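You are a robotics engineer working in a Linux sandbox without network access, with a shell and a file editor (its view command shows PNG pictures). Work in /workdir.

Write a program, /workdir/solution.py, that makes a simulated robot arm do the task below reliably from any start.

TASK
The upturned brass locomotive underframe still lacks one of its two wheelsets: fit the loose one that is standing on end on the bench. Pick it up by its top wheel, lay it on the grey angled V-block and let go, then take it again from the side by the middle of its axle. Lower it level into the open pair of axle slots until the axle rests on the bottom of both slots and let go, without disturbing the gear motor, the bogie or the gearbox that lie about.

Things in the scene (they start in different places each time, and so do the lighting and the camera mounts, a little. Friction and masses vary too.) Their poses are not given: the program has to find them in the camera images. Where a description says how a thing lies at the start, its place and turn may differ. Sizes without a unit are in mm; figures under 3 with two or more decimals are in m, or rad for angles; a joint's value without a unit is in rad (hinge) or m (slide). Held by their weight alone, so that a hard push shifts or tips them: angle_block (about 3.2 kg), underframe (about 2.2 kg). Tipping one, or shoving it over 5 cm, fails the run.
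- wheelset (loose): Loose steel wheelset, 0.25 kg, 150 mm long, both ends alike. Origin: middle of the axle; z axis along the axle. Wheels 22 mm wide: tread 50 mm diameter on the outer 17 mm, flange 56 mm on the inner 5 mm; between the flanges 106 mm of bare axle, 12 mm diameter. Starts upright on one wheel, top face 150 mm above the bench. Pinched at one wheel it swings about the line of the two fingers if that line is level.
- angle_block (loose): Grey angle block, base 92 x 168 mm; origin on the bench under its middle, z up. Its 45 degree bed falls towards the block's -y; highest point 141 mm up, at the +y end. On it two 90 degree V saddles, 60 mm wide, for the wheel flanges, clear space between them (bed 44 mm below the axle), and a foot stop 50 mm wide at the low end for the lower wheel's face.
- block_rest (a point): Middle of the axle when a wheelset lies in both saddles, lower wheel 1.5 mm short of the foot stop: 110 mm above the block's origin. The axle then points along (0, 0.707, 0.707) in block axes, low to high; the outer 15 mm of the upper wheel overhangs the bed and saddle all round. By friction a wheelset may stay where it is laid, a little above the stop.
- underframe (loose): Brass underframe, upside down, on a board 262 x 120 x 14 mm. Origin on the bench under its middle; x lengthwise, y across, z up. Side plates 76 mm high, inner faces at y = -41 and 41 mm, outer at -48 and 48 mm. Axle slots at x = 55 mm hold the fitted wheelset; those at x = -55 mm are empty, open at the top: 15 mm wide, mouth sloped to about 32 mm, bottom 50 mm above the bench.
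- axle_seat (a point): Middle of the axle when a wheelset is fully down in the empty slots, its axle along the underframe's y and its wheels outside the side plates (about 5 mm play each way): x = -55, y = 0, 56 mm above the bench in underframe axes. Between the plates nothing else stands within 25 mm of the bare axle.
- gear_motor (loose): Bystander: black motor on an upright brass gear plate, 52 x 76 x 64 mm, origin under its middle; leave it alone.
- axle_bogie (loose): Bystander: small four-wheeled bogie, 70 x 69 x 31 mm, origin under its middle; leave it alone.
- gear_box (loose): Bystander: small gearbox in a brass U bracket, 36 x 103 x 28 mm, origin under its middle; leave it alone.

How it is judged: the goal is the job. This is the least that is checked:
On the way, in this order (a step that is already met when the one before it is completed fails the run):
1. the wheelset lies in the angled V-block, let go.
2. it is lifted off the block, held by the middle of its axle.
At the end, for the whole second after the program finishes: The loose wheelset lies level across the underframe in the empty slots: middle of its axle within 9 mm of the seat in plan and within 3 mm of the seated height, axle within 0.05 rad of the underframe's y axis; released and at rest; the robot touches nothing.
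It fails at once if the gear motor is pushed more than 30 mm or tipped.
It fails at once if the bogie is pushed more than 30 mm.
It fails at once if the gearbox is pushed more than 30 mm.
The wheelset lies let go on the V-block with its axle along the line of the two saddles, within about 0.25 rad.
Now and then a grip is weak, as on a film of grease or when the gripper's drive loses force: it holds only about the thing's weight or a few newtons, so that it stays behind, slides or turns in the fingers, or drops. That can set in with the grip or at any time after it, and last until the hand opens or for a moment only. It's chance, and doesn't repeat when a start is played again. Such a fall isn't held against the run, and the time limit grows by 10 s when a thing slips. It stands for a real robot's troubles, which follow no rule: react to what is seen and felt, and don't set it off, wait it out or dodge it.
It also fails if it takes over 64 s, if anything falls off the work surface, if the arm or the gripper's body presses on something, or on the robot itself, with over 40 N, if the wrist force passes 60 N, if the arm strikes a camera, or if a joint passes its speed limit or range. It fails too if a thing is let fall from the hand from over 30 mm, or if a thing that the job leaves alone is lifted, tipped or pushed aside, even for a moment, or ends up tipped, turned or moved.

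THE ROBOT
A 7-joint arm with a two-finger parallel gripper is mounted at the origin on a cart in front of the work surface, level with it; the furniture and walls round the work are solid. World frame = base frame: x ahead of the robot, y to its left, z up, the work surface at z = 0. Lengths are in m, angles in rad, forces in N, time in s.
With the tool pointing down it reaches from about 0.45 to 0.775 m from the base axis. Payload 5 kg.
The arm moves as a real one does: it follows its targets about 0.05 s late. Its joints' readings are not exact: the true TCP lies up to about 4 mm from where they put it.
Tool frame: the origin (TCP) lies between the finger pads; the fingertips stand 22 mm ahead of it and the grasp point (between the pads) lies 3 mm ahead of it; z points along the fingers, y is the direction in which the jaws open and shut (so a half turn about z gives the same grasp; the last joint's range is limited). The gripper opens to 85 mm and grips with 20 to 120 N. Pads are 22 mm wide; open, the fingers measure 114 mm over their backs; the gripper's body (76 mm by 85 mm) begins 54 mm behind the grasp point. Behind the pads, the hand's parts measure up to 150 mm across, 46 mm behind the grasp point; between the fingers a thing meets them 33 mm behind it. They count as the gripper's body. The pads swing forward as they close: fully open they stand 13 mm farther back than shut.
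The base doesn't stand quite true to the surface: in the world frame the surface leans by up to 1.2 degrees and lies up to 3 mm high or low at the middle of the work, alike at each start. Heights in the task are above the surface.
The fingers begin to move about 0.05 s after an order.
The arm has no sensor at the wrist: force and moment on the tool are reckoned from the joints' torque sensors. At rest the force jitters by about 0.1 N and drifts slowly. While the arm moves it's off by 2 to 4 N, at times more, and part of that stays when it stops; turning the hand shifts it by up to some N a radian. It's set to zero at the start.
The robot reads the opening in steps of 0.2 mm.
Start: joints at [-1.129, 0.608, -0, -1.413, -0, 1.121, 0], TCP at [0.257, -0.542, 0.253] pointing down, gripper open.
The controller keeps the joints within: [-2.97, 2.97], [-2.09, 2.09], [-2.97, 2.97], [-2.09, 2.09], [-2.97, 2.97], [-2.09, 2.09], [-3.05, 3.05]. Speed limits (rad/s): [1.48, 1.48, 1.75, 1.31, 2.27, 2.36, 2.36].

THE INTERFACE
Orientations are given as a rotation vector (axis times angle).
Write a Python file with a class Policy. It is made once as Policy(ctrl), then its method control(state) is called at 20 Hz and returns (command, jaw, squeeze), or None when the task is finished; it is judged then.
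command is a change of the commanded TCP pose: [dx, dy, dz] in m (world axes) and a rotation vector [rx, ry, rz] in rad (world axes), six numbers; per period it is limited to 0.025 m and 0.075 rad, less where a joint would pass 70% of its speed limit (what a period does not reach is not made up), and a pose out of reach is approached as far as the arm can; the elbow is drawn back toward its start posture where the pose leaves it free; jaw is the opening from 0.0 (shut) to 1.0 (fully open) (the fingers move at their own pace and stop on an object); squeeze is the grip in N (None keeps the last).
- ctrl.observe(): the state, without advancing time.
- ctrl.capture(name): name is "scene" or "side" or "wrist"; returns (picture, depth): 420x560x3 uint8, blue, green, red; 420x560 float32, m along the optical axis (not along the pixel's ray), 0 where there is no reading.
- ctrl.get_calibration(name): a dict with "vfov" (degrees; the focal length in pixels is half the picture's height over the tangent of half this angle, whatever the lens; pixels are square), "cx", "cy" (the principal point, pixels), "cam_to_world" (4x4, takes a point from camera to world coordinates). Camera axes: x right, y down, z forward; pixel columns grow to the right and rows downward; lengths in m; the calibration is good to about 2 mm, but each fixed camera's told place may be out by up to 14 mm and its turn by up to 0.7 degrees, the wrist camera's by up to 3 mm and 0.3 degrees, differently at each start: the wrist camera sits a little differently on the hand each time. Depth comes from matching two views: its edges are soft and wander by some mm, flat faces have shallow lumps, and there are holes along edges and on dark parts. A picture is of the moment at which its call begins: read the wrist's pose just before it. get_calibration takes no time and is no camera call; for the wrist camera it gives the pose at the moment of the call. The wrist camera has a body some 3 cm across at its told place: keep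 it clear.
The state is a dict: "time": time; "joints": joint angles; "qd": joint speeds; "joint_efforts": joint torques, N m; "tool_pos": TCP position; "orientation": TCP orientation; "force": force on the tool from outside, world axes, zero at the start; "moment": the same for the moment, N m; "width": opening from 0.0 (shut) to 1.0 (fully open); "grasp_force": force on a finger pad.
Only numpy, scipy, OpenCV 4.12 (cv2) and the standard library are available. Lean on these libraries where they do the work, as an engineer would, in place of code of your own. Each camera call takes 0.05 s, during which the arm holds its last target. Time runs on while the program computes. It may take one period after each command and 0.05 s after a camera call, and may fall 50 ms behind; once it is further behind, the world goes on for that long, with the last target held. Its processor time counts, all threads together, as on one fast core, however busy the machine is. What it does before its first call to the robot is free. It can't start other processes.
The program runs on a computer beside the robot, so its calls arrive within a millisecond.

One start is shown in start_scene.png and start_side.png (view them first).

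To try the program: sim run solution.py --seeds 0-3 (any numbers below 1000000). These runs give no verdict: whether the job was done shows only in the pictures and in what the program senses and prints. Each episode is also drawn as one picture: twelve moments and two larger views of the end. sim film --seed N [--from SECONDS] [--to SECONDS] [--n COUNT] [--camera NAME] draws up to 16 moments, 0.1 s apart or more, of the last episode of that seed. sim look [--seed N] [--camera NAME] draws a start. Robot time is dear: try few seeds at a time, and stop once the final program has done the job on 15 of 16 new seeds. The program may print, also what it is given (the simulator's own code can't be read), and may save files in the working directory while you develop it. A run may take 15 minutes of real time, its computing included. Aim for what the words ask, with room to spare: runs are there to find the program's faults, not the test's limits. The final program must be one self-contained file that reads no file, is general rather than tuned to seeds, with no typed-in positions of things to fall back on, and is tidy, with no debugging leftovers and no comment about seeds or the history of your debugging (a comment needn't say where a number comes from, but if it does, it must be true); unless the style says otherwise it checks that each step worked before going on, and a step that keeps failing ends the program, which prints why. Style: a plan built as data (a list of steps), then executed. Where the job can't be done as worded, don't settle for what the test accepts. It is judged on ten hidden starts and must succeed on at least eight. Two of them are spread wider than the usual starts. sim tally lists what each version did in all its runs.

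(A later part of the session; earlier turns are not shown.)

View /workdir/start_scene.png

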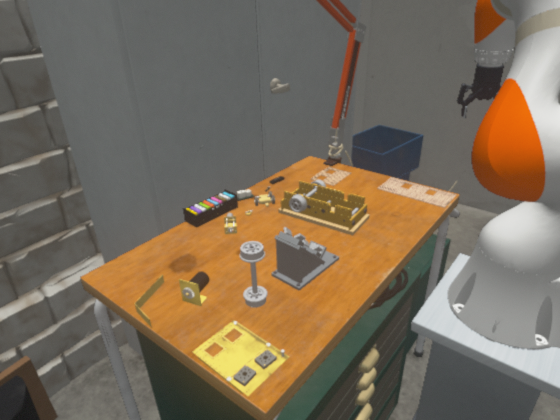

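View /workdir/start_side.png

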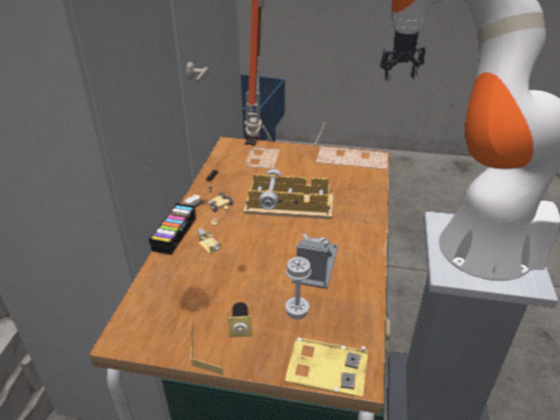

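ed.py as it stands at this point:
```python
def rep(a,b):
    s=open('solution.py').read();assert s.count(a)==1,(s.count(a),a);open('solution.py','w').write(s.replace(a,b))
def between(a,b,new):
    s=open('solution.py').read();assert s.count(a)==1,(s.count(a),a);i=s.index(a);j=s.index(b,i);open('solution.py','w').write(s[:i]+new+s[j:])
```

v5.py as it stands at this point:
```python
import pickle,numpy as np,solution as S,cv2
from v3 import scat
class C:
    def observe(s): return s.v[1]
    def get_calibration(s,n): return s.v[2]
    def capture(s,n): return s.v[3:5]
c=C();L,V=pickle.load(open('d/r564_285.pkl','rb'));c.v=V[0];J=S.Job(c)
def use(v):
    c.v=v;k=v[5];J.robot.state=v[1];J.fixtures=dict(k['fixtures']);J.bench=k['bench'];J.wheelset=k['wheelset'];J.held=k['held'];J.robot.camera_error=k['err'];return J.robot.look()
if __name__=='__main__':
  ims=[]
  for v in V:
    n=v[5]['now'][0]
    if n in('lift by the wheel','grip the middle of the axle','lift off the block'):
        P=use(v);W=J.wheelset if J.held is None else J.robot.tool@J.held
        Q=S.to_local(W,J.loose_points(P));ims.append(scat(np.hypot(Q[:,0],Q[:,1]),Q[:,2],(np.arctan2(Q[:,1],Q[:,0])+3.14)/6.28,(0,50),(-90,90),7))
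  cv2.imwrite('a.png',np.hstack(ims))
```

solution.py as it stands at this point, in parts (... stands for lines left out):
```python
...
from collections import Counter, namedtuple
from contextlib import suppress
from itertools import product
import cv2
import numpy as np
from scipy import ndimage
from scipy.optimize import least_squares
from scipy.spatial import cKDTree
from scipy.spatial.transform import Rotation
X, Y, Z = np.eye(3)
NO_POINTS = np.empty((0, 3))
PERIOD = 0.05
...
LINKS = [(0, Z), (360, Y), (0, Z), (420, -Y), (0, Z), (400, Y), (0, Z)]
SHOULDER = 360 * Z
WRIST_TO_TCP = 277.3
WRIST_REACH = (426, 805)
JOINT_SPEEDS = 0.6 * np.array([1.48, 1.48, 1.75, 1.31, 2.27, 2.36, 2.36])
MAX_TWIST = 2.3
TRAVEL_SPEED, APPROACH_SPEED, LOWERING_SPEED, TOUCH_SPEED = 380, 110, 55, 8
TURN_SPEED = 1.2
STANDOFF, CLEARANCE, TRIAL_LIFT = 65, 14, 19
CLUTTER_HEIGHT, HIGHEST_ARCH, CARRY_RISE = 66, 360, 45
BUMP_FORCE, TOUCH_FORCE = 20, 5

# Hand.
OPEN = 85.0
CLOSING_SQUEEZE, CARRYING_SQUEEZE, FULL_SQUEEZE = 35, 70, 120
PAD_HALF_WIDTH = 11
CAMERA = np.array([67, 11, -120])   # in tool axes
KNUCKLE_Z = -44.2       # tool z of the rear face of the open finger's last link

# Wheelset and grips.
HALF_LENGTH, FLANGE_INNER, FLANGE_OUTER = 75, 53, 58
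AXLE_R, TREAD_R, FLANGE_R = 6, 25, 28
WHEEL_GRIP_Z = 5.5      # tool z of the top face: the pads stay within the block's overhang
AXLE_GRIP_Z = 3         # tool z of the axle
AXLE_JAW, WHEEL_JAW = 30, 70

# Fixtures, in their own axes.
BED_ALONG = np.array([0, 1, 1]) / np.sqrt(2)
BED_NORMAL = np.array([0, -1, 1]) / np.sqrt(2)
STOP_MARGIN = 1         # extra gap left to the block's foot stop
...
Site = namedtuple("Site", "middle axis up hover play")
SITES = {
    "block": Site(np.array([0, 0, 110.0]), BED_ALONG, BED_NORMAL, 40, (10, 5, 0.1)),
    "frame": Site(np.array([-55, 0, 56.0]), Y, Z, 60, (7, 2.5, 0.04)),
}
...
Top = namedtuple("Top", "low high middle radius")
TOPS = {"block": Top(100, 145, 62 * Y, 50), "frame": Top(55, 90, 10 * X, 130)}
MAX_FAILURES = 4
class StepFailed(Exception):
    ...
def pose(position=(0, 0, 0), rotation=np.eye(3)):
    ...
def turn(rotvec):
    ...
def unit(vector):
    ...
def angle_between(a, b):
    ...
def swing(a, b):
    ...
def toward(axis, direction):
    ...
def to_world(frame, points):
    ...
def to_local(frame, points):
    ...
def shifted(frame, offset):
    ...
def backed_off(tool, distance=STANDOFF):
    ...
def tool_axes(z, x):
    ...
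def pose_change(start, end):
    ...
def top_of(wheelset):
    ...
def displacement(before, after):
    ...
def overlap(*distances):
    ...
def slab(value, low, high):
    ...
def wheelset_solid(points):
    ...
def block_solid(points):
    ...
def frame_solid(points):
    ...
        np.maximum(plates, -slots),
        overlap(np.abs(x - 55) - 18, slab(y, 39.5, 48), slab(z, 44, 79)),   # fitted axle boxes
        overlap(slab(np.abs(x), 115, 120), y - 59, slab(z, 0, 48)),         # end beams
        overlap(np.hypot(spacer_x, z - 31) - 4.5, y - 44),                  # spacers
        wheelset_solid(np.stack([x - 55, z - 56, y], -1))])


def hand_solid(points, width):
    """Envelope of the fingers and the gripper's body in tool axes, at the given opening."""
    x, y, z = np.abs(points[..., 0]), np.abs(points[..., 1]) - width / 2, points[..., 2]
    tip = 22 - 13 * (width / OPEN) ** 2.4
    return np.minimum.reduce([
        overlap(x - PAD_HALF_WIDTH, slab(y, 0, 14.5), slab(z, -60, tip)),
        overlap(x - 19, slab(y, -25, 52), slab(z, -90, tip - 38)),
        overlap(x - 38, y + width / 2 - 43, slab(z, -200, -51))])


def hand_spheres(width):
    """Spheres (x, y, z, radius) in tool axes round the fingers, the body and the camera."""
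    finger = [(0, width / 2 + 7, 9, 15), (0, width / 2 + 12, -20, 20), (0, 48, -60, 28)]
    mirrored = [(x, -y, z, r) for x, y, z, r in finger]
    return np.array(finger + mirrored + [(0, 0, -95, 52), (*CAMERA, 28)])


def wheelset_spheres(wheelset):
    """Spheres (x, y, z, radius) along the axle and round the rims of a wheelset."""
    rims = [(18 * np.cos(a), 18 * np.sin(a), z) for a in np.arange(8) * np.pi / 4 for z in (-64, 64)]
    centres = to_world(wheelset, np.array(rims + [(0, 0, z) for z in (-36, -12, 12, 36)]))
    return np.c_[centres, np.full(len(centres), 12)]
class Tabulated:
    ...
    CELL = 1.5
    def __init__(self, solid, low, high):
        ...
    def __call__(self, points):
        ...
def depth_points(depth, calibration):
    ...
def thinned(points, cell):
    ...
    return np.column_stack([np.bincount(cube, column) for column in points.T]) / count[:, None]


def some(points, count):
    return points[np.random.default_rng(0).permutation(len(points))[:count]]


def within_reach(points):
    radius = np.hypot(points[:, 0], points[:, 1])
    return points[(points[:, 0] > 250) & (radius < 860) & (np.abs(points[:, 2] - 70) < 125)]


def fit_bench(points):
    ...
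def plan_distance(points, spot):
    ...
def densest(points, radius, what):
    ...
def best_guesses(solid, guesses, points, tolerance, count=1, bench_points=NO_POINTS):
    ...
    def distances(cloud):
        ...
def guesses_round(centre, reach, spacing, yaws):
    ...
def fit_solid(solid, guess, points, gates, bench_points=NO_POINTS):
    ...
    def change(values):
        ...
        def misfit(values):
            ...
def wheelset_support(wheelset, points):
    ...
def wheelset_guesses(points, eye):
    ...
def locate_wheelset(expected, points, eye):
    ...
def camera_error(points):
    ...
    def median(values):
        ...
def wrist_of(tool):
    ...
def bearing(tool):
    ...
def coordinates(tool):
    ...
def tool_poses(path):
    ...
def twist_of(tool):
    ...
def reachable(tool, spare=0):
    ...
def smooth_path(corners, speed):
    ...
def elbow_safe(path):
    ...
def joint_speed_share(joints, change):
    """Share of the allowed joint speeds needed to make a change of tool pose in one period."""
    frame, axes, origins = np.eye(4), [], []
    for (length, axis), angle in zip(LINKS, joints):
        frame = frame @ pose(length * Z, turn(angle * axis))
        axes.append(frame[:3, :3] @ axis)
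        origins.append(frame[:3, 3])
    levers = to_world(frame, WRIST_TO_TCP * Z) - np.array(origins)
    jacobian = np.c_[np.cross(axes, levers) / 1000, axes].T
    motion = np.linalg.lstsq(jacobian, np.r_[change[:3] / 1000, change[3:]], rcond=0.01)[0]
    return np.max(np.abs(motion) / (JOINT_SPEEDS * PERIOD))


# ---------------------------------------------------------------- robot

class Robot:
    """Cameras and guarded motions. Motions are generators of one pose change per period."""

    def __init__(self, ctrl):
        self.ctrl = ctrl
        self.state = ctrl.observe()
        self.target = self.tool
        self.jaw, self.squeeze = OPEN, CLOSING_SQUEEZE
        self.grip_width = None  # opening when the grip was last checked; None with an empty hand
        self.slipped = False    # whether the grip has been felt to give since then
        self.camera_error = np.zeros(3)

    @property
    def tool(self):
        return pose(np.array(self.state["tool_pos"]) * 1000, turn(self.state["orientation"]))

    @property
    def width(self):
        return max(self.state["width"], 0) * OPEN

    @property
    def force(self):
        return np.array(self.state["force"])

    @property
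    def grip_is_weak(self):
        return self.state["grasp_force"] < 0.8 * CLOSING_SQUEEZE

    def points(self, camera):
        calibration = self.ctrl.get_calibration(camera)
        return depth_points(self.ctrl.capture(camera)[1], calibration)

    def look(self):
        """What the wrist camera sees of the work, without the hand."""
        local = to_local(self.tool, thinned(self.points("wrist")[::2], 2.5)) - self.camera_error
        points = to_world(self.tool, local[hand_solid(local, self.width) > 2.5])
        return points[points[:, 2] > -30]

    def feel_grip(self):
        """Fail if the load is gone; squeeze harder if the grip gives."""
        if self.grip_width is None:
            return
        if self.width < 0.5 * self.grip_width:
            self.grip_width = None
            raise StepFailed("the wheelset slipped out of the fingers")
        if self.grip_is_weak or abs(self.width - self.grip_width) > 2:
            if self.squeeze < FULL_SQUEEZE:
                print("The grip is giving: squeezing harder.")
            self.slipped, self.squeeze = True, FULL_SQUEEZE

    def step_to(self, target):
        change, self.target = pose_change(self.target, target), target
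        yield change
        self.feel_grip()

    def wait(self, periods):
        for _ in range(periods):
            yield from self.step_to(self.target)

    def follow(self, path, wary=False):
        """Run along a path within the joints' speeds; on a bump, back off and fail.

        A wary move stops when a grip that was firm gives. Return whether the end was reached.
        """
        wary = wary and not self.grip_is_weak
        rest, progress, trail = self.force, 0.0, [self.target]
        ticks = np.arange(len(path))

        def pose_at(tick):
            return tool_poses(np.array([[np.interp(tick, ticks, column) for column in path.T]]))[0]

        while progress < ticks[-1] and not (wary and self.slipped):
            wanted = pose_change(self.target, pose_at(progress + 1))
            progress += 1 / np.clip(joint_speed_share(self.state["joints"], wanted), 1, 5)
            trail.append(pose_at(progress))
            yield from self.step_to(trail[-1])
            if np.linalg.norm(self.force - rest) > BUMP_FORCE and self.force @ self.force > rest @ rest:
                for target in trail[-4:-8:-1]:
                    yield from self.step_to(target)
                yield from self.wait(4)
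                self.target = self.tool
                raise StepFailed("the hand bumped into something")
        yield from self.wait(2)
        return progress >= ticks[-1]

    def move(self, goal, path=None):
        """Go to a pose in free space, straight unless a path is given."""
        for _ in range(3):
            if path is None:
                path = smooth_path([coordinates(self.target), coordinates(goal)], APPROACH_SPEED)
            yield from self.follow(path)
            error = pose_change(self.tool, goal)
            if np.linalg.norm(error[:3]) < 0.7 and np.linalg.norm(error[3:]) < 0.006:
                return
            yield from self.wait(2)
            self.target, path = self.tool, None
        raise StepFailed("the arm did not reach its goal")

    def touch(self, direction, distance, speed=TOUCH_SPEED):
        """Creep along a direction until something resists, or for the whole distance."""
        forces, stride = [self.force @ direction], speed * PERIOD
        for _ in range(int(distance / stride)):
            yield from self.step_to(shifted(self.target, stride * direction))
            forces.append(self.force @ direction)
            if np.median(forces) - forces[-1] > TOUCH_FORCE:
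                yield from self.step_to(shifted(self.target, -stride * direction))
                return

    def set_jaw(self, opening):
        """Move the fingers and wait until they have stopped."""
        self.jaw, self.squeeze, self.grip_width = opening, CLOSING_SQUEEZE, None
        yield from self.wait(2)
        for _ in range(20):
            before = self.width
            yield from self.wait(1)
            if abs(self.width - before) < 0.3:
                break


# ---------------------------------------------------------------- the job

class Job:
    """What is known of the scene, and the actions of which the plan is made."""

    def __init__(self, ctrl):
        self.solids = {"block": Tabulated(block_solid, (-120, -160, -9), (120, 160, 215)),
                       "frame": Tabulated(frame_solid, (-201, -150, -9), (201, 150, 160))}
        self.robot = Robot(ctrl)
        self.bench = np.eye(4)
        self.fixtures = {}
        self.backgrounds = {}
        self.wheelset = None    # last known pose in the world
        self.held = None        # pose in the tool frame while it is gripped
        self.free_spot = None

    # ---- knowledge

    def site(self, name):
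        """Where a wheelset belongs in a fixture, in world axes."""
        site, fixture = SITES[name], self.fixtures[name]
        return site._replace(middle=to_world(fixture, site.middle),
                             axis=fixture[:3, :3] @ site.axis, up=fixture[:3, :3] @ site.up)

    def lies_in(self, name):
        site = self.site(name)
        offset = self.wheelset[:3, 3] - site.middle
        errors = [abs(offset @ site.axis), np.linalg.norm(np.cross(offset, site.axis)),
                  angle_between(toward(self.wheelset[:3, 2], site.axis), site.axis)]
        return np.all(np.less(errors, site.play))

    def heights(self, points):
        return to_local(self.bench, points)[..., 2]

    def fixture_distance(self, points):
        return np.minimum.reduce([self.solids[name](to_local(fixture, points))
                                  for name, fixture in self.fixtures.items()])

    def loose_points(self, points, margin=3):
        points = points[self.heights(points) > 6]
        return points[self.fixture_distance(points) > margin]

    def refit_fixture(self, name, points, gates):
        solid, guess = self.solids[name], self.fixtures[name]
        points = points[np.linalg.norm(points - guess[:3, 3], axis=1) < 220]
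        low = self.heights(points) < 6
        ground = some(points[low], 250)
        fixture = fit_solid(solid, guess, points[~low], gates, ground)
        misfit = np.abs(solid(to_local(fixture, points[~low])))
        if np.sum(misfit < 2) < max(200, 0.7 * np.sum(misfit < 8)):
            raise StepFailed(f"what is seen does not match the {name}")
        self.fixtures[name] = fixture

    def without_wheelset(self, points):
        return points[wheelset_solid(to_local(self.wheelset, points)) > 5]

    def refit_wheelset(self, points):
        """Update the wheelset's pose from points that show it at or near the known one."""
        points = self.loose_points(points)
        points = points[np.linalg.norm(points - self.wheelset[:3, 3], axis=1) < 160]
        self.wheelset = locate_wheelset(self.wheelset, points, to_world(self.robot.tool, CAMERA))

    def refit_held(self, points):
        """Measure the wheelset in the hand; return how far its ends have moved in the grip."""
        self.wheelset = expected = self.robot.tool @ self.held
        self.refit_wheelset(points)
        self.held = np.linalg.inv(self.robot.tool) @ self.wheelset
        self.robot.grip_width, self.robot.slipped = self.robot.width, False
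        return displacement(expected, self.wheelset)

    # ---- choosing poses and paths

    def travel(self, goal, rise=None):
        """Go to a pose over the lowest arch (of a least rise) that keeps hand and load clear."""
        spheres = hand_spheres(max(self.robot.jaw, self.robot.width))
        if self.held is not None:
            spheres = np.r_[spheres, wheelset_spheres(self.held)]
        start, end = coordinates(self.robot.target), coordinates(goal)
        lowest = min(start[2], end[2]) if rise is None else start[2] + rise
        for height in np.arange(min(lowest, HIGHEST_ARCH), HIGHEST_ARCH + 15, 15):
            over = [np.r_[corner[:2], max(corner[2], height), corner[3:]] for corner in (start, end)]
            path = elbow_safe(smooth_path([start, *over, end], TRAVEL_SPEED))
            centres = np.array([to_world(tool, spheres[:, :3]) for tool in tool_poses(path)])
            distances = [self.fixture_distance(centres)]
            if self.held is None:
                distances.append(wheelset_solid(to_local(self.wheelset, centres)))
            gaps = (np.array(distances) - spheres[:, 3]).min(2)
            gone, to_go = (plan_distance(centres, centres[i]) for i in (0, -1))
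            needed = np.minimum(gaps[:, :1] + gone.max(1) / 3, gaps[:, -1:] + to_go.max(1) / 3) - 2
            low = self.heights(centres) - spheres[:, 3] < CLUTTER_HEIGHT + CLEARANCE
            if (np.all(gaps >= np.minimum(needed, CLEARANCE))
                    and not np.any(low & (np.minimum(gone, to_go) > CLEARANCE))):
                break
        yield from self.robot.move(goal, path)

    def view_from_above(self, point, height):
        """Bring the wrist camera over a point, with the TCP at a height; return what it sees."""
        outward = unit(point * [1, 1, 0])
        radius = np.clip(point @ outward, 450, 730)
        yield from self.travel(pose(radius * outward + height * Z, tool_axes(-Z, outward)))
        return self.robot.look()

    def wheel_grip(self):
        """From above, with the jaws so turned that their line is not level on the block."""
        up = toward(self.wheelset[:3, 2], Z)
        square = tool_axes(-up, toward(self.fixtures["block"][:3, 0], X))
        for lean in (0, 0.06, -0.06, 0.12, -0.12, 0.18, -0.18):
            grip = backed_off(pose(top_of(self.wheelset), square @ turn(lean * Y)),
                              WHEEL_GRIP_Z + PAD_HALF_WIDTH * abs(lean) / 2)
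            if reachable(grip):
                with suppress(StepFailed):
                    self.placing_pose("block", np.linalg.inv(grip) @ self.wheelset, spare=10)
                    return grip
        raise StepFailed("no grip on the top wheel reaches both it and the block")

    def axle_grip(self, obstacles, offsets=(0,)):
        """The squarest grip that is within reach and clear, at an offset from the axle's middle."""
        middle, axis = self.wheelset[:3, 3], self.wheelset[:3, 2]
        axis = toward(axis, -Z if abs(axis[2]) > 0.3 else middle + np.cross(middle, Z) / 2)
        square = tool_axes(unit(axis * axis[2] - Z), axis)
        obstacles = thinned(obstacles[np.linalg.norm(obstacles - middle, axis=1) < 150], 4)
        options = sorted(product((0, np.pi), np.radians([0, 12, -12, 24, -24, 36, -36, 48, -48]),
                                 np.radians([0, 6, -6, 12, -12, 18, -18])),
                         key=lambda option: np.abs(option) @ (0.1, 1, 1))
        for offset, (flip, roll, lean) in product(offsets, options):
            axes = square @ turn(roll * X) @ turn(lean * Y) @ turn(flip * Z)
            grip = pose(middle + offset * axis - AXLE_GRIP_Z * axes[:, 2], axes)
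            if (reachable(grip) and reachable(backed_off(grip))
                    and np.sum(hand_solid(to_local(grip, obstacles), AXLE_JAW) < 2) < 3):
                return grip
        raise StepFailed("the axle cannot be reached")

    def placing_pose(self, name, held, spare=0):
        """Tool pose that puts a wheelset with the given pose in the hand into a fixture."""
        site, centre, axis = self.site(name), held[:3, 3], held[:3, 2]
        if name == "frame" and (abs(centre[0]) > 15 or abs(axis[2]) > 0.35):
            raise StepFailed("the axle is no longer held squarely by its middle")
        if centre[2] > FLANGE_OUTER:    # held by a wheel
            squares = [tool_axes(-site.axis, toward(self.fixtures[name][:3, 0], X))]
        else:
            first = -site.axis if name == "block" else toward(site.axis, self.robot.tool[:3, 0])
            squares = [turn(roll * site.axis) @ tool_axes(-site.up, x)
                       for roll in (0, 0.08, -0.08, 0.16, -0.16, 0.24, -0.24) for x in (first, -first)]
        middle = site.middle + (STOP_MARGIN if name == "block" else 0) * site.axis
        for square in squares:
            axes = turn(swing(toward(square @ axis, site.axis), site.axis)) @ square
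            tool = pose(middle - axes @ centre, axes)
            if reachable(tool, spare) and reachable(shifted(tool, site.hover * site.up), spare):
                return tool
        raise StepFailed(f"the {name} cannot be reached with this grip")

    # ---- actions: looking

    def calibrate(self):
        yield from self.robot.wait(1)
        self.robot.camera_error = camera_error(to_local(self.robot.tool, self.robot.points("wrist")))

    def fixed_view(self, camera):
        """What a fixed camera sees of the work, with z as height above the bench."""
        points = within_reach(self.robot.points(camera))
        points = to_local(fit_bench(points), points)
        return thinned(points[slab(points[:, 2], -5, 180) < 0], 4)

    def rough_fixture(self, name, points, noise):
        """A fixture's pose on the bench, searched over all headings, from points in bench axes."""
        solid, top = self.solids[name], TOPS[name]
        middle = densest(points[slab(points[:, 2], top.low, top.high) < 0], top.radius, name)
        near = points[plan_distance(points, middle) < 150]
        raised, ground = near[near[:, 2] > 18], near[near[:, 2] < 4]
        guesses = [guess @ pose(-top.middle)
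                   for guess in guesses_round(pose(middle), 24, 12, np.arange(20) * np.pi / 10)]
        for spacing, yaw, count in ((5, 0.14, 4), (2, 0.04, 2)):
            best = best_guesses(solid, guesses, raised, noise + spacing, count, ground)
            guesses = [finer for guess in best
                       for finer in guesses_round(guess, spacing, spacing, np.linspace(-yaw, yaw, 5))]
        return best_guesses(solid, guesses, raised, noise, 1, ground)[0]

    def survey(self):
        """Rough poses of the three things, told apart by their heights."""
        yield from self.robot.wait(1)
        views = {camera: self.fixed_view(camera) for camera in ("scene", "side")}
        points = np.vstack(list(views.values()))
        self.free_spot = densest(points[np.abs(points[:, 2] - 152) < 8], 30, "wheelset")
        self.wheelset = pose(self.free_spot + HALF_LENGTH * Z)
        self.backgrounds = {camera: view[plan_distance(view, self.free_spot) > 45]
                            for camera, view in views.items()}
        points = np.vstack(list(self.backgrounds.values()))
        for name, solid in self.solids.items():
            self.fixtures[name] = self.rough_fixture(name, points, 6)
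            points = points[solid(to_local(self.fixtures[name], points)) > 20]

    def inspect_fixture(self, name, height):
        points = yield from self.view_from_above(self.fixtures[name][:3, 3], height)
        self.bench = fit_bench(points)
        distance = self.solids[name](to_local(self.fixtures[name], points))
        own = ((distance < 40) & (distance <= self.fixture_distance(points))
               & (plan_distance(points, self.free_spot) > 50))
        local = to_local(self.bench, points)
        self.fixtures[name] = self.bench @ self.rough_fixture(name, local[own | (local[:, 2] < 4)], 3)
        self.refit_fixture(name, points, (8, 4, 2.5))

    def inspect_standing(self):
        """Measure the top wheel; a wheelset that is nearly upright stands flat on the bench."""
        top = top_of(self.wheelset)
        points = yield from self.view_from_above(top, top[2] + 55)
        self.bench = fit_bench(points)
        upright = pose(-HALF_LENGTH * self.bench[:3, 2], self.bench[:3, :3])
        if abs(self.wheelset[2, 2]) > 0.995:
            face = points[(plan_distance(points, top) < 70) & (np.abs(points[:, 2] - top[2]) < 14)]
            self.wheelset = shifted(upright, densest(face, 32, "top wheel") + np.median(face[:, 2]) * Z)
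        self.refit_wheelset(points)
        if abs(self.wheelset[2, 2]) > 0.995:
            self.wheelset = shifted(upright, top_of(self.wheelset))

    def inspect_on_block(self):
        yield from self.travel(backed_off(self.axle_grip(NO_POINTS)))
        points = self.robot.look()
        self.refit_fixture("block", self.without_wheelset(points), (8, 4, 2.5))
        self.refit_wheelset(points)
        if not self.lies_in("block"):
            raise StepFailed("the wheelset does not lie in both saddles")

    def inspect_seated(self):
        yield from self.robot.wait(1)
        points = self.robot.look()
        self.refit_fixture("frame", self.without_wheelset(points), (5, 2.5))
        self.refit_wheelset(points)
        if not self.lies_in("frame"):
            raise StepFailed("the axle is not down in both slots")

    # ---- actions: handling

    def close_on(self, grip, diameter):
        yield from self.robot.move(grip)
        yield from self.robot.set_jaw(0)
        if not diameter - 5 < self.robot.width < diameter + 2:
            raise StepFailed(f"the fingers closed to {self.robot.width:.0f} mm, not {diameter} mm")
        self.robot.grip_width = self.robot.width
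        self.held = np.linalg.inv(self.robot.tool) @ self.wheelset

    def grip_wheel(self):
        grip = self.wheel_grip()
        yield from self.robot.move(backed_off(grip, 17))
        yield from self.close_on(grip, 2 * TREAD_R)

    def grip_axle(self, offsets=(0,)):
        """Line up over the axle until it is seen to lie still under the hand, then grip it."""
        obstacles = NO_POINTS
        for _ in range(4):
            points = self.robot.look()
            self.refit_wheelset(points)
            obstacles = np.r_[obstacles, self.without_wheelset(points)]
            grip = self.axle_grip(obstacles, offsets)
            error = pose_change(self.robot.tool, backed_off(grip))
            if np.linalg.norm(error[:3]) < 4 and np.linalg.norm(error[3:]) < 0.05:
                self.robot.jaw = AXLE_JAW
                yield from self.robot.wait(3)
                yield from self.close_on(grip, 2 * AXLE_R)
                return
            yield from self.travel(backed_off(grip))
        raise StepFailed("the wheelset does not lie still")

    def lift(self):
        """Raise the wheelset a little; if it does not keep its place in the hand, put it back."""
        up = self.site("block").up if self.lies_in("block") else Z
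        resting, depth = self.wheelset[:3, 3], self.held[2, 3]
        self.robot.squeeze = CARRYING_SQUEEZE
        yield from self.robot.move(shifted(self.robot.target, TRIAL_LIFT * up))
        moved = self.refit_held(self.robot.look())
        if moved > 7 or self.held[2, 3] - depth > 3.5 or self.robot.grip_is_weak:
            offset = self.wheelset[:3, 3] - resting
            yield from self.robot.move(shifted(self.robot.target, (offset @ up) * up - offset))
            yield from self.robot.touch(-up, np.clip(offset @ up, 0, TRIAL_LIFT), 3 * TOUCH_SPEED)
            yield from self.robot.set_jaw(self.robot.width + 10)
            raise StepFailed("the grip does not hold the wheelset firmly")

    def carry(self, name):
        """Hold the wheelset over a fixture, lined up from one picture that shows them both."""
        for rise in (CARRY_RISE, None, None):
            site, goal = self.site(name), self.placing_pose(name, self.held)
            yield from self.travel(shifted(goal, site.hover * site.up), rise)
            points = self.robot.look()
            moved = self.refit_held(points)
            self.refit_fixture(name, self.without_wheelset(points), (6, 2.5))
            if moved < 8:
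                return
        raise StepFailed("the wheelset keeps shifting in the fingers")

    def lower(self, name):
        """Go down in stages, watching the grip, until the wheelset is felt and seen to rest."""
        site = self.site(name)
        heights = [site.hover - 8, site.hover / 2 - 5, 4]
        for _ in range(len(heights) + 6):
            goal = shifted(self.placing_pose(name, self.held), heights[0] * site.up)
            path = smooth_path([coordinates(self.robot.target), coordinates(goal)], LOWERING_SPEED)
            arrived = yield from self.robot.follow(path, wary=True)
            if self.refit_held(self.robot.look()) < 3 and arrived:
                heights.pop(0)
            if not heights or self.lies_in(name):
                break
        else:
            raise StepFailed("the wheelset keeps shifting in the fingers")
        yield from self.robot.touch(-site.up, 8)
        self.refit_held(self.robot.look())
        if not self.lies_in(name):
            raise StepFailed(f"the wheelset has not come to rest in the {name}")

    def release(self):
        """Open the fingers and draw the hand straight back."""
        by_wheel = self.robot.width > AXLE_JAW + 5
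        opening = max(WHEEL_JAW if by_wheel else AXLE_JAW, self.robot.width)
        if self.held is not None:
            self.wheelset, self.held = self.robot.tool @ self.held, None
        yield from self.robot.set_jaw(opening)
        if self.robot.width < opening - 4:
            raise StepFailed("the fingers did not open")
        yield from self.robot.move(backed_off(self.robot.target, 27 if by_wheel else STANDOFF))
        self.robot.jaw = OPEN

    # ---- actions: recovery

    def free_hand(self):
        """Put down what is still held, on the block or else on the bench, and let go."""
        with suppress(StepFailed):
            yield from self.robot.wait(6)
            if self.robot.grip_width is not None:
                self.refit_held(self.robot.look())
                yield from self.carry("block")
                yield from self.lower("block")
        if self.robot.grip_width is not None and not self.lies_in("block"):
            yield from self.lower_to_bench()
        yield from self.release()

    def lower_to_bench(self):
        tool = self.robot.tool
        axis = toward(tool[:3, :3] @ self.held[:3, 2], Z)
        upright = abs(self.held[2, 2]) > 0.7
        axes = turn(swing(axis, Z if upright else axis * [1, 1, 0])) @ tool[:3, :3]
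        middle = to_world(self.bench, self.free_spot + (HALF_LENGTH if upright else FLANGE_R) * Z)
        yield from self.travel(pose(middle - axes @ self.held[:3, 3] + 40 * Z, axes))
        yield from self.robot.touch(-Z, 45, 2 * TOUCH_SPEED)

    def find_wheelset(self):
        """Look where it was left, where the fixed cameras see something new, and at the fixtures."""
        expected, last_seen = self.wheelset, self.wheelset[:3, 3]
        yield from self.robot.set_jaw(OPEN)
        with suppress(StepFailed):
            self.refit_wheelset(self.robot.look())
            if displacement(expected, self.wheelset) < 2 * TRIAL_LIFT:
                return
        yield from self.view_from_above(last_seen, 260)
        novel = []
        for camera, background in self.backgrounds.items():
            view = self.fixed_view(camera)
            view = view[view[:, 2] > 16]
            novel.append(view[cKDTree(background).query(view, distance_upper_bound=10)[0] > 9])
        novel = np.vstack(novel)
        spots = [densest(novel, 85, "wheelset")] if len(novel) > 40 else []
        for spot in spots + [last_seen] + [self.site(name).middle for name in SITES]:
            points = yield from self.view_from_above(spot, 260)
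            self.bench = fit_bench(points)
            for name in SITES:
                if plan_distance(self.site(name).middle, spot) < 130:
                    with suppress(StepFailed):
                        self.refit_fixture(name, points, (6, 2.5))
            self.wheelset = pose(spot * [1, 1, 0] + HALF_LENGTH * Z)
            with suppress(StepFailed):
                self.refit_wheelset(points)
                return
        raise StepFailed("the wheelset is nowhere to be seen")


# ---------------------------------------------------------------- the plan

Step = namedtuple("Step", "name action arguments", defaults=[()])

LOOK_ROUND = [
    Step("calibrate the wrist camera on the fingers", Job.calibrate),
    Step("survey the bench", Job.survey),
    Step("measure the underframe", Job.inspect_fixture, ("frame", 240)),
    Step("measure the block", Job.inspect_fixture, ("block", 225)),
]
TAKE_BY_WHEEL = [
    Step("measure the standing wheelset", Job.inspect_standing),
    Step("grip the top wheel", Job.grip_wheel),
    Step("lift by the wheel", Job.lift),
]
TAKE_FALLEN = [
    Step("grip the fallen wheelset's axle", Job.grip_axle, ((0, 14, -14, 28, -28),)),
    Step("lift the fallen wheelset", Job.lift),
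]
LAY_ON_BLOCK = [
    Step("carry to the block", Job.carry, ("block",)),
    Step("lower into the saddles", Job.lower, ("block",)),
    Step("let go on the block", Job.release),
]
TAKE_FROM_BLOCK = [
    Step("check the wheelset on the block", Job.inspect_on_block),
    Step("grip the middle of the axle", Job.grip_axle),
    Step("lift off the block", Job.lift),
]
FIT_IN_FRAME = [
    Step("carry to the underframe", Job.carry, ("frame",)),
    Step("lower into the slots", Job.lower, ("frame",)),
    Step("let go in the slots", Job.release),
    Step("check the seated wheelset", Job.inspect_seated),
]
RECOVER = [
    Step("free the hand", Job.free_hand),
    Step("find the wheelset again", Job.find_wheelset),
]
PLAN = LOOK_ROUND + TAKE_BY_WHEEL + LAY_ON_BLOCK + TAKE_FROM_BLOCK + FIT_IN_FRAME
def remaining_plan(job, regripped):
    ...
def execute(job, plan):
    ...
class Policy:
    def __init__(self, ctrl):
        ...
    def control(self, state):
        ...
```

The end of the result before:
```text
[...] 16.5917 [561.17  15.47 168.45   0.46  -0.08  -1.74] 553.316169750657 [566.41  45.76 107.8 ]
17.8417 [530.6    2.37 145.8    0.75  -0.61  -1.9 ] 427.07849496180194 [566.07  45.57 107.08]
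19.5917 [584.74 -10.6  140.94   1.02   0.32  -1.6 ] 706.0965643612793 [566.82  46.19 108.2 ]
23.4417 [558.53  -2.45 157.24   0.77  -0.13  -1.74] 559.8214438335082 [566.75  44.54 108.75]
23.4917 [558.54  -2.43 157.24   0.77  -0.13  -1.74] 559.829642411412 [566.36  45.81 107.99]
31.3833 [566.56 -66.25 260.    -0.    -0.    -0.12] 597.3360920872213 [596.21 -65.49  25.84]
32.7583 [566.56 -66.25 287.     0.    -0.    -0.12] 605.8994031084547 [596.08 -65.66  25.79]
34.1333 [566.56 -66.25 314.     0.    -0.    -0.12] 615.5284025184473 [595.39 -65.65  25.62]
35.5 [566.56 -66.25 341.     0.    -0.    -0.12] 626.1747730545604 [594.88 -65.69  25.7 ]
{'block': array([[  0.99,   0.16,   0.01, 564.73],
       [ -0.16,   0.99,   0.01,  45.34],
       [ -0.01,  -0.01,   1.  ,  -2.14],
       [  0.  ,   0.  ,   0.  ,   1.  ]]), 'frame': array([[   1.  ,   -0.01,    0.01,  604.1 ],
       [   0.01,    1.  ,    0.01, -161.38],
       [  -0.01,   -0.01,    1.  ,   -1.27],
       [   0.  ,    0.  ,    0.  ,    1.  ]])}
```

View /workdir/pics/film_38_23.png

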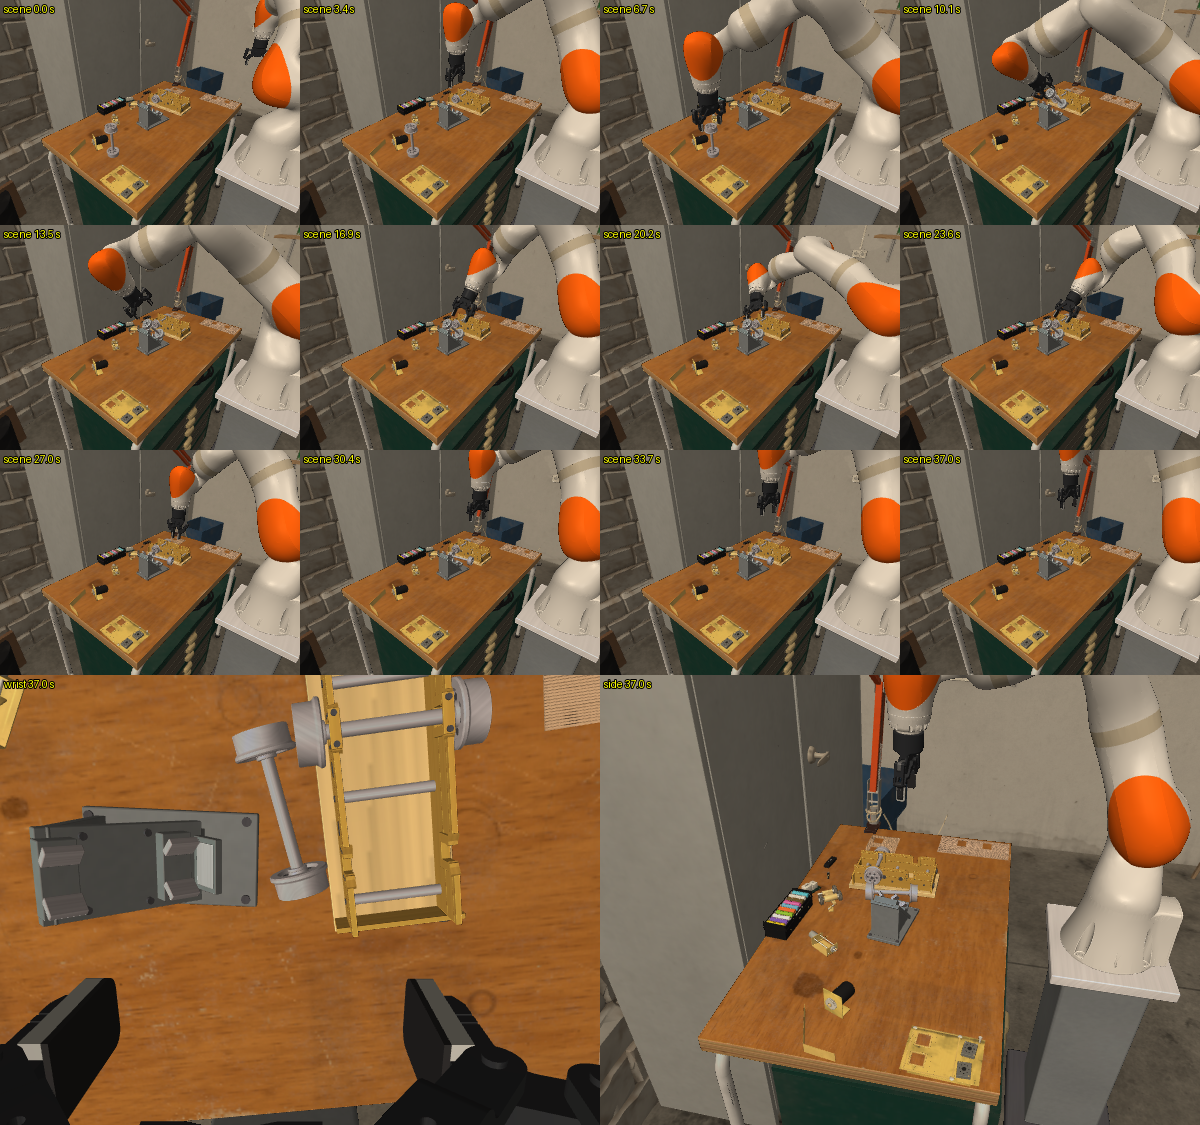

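```bash
cd /workdir; sed -i 's/r564_285/r526_374/' v5.py; python3 - <<'E'
from v5 import *
from scipy.spatial import cKDTree
np.set_printoptions(precision=1,suppress=True)
for v in V:
    if v[5]['now'][0]=='grip the middle of the axle':
        P=use(v);J.refit_wheelset(P);g=J.axle_grip(S.NO_POINTS);O=J.without_wheelset(P);m=S.hand_solid(S.to_local(g,O),30)<2
        n=cKDTree(O).query_ball_point(O,5,return_length=True)
        print(v[1]['time'],np.percentile(n,[5,25,50]),'\n',np.c_[S.to_local(g,O[m]),S.to_local(J.robot.tool,O[m]),n[m]])
E
```

```text
15.7417 [ 3.  9. 12.] 
 [[   5.4  -11.7 -111.4    6.   -11.7  -45.8    2. ]
 [  -2.9   11.6 -101.7   -2.4   11.5  -36.1    1. ]
 [   7.2   -9.7 -113.6    7.9   -9.7  -48.     2. ]]
16.5917 [ 9. 11. 12.] 
 [[ -34.1    9.4  -98.    -0.7    9.8  -38.1    1. ]
 [ -28.9  -12.5 -110.4    8.1  -12.1  -48.3    2. ]
 [ -29.3  -12.2 -109.4    7.4  -11.8  -47.5    2. ]]
17.8417 [ 2.  4. 11.] 
 [[   8.9   51.9  -87.2   -2.7    9.5  -35.8    1. ]
 [  20.2   36.  -106.     7.5  -12.7  -47.5    1. ]]
19.5917 [1. 3. 9.] 
 [[  4.6 -24.2 -84.3 -14.6  14.  -21.9   1. ]]
23.4917 [ 3.  9. 11.] 
 [[   7.5  -13.7 -114.4    7.9  -13.3  -48.     2. ]
 [   6.1  -12.6 -112.8    6.5  -12.1  -46.4    2. ]]
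```

```bash
cd /workdir; python3 - <<'E'
from ed import *
between('def hand_solid','def hand_spheres','''def hand_solid(points, width):
    """Envelope of the fingers, the gripper's body and the camera in tool axes, at an opening."""
    x, y, z = np.abs(points[..., 0]), np.abs(points[..., 1]), points[..., 2]
    tip = 22 - 13 * (width / OPEN) ** 2.4
    links = np.minimum(width / 2 + 33 + 0.65 * (tip - 42 - z), 58 + 0.22 * width)
    return np.minimum.reduce([
        overlap(x - PAD_HALF_WIDTH, slab(y - width / 2, 0, 14.5), slab(z, -60, tip)),
        overlap(x - 18, y - links, slab(z, -110, tip - 38)),
        overlap(x - 38, y - 43, slab(z, -200, -51)),
        np.linalg.norm(points - CAMERA, axis=-1) - CAMERA_R])


def hand_is_clear(tool, width, obstacles, margin):
    return np.sum(hand_solid(to_local(tool, obstacles), width) < margin) < 3


''')
rep('(*CAMERA, 28)','(*CAMERA, CAMERA_R)')
rep('# in tool axes\n','# in tool axes\nCAMERA_R = 28\n')
rep('def within_reach','''def without_specks(points):
    return points[cKDTree(points).query_ball_point(points, 6, return_length=True) > 4]


def within_reach''')
rep('def axle_grip(self, obstacles, offsets=(0,)):','def axle_grip(self, obstacles, places=MIDDLE_GRIP):')
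rep("clear, at an offset from the axle's middle.","clear, at the first place that has one.")
rep('for offset, (flip, roll, lean) in product(offsets, options):','for (offset, depth), (flip, roll, lean) in product(places, options):')
rep('offset * axis - AXLE_GRIP_Z * axes','offset * axis - depth * axes')
rep('''            if (reachable(grip) and reachable(backed_off(grip))
                    and np.sum(hand_solid(to_local(grip, obstacles), AXLE_JAW) < 2) < 3):''','''            if (hand_is_clear(grip, AXLE_JAW, obstacles, 3)
                    and reachable(grip) and reachable(backed_off(grip))):''')
between('AXLE_GRIP_Z = 3','AXLE_JAW,','''# Grips on the axle: distance from its middle, and its tool z.
MIDDLE_GRIP = ((0, 3),)
ANY_GRIP = tuple(product((0, 14, -14, 28, -28), (3, 12)))
''')
rep('((0, 14, -14, 28, -28),))','(ANY_GRIP,))')
between('    def grip_axle','    def lift','''    def grip_axle(self, places):
        """Line up over the axle until it is seen to lie still under the hand, then grip it."""
        obstacles, grip = NO_POINTS, None
        for _ in range(5):
            points, before = self.robot.look(), self.wheelset
            self.refit_wheelset(points)
            near = points[np.linalg.norm(points - self.wheelset[:3, 3], axis=1) < 170]
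            obstacles = np.r_[obstacles, without_specks(self.without_wheelset(near))]
            if grip is not None and displacement(before, self.wheelset) < 4:
                turned = turn(swing(before[:3, 2], toward(self.wheelset[:3, 2], before[:3, 2])))
                grip = pose(self.wheelset[:3, 3], turned) @ shifted(grip, -before[:3, 3])
                if hand_is_clear(grip, AXLE_JAW, obstacles, 0.5):
                    yield from self.robot.set_jaw(AXLE_JAW)
                    yield from self.close_on(grip, 2 * AXLE_R)
                    return
            grip = self.axle_grip(thinned(obstacles, 4), places)
            yield from self.travel(backed_off(grip))
        raise StepFailed("the wheelset does not lie still")

''')
rep('''        obstacles = thinned(obstacles[np.linalg.norm(obstacles - middle, axis=1) < 150], 4)
''','')
rep('''"grip the middle of the axle", Job.grip_axle)''','''"grip the middle of the axle", Job.grip_axle, (MIDDLE_GRIP,))''')
rep('''        if self.width < 0.5 * self.grip_width:
            self.grip_width = None
''','''        if self.width < self.grip_width - 6:
            self.jaw, self.grip_width = self.grip_width + 12, None
''')
rep('by_wheel = self.robot.width > AXLE_JAW + 5','by_wheel = max(self.robot.width, self.robot.jaw) > AXLE_JAW + 5')
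rep('''        yield from self.release()

    def lower_to_bench''','''        if self.robot.jaw < OPEN:
            yield from self.release()

    def lower_to_bench''')
rep('''    def loose_points(self, points, margin=3):''','''    def loose_points(self, points):''');rep('fixture_distance(points) > margin]','fixture_distance(points) > 3]')
rep('self.robot.grip_width = self.robot.width\n','self.robot.grip_width, self.robot.slipped = self.robot.width, False\n')
E
f='grep -E seed.*:|peaks|Could|FAULT|find|fitted|Giving|Error|qmax|fallen'
python3 dev.py "carry to the underframe" 0.55 0.3 6; sim run devrun.py --seeds 23,25 | $f
python3 dev.py "carry to the block" 1.0 0.3 10; sim run devrun.py --seeds 26-27 | $f
```

```text
seed 23: ran (44.73 s, 0.78 s of it while the program computed)
  peaks (forces smoothed over 0.04 s; joint_speed as a share of its limit): {'wrist_N': 12.69, 'joint_speed': 0.48}
    FAULT 19.1083
    Could not carry to the underframe: the wheelset slipped out of the fingers.
    21.0-24.1 find the wheelset again: at [593.6 -59.8  25.7] [95.3 30.3 -1.4]
    24.1-27.3 grip the fallen wheelset's axle: held [14. -0. 12.] [57.3 -0.  -0. ] w10.4 g36
    27.3-27.8 lift the fallen wheelset: held [14.6  0.  12.2] [57.3  0.1  0.3] w9.2 g68
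    The wheelset is fitted: its middle is seen 0.4 mm from the seat.
    d/r526_374.pkl qmax [1.13, 1.01, 0.39, 1.65, 0.84, 1.62, 1.28] q6min 0.62
seed 25: ran (39.14 s, 0.39 s of it while the program computed)
  peaks (forces smoothed over 0.04 s; joint_speed as a share of its limit): {'wrist_N': 20.51, 'joint_speed': 0.63}
    FAULT 19.3333
    Could not carry to the underframe: the wheelset slipped out of the fingers.
    21.2-26.3 find the wheelset again: at [ 486.1 -247.8   75. ] [  0.   0. 100.]
    Could not find the wheelset again: the wheelset is nowhere to be seen.
    26.3-30.1 find the wheelset again: at [ 485.5 -248.5   75. ] [  0.   0. 100.]
    Could not find the wheelset again: the wheelset is nowhere to be seen.
    30.1-33.9 find the wheelset again: at [ 485.8 -248.6   75. ] [  0.   0. 100.]
    Could not find the wheelset again: the wheelset is nowhere to be seen.
    33.9-37.7 find the wheelset again: at [ 485.5 -248.7   75. ] [  0.   0. 100.]
    Could not find the wheelset again: the wheelset is nowhere to be seen.
    Giving up: that step has failed 4 times.
    d/r353_305.pkl qmax [1.13, 1.09, 0.4, 1.98, 1.24, 1.74, 1.34] q6min 0.69
seed 23 drawn, picture: /workdir/pics/film_41_23.png
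seed 25 drawn, picture: /workdir/pics/film_41_25.png
seed 26: ran (33.0 s, 0.45 s of it while the program computed)
  peaks (forces smoothed over 0.04 s; joint_speed as a share of its limit): {'wrist_N': 20.07, 'joint_speed': 0.67}
    FAULT 8.2917
    Could not carry to the block: the wheelset slipped out of the fingers.
    9.9-12.8 find the wheelset again: at [700.4  93.6  23.9] [  2.2 100.   -0.5]
    12.8-16.8 grip the fallen wheelset's axle: held [0.  0.  3.1] [-57.3  -0.    0. ] w10.7 g34
    16.8-17.3 lift the fallen wheelset: held [0.5 0.3 2.7] [-57.3   0.1  -0.3] w9.7 g68
    The wheelset is fitted: its middle is seen 0.6 mm from the seat.
    d/r402_266.pkl qmax [1.13, 1.15, 0.39, 1.88, 0.56, 1.41, 1.68] q6min 0.76
seed 27: ran (33.98 s, 0.68 s of it while the program computed)
  peaks (forces smoothed over 0.04 s; joint_speed as a share of its limit): {'wrist_N': 15.64, 'joint_speed': 0.6}
    FAULT 7.925
    Could not carry to the block: the wheelset slipped out of the fingers.
    9.5-12.1 find the wheelset again: at [583.5 186.5 110.4] [ 0.5 85.3 52.2]
    12.1-18.2 grip the fallen wheelset's axle: held [-14.    0.1   3.1] [-57.3  -0.   -0. ] w10.7 g34
    18.2-18.7 lift the fallen wheelset: held [-14.    0.1   3. ] [-57.3   0.1   0.1] w9.7 g68
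    The wheelset is fitted: its middle is seen 0.6 mm from the seat.
    d/r588_309.pkl qmax [1.13, 1.36, 0.43, 1.95, 0.61, 1.92, 1.46] q6min 0.52
seed 26 drawn, picture: /workdir/pics/film_43_26.png
seed 27 drawn, picture: /workdir/pics/film_43_27.png
```

View /workdir/pics/film_41_25.png

View /workdir/pics/film_43_27.png

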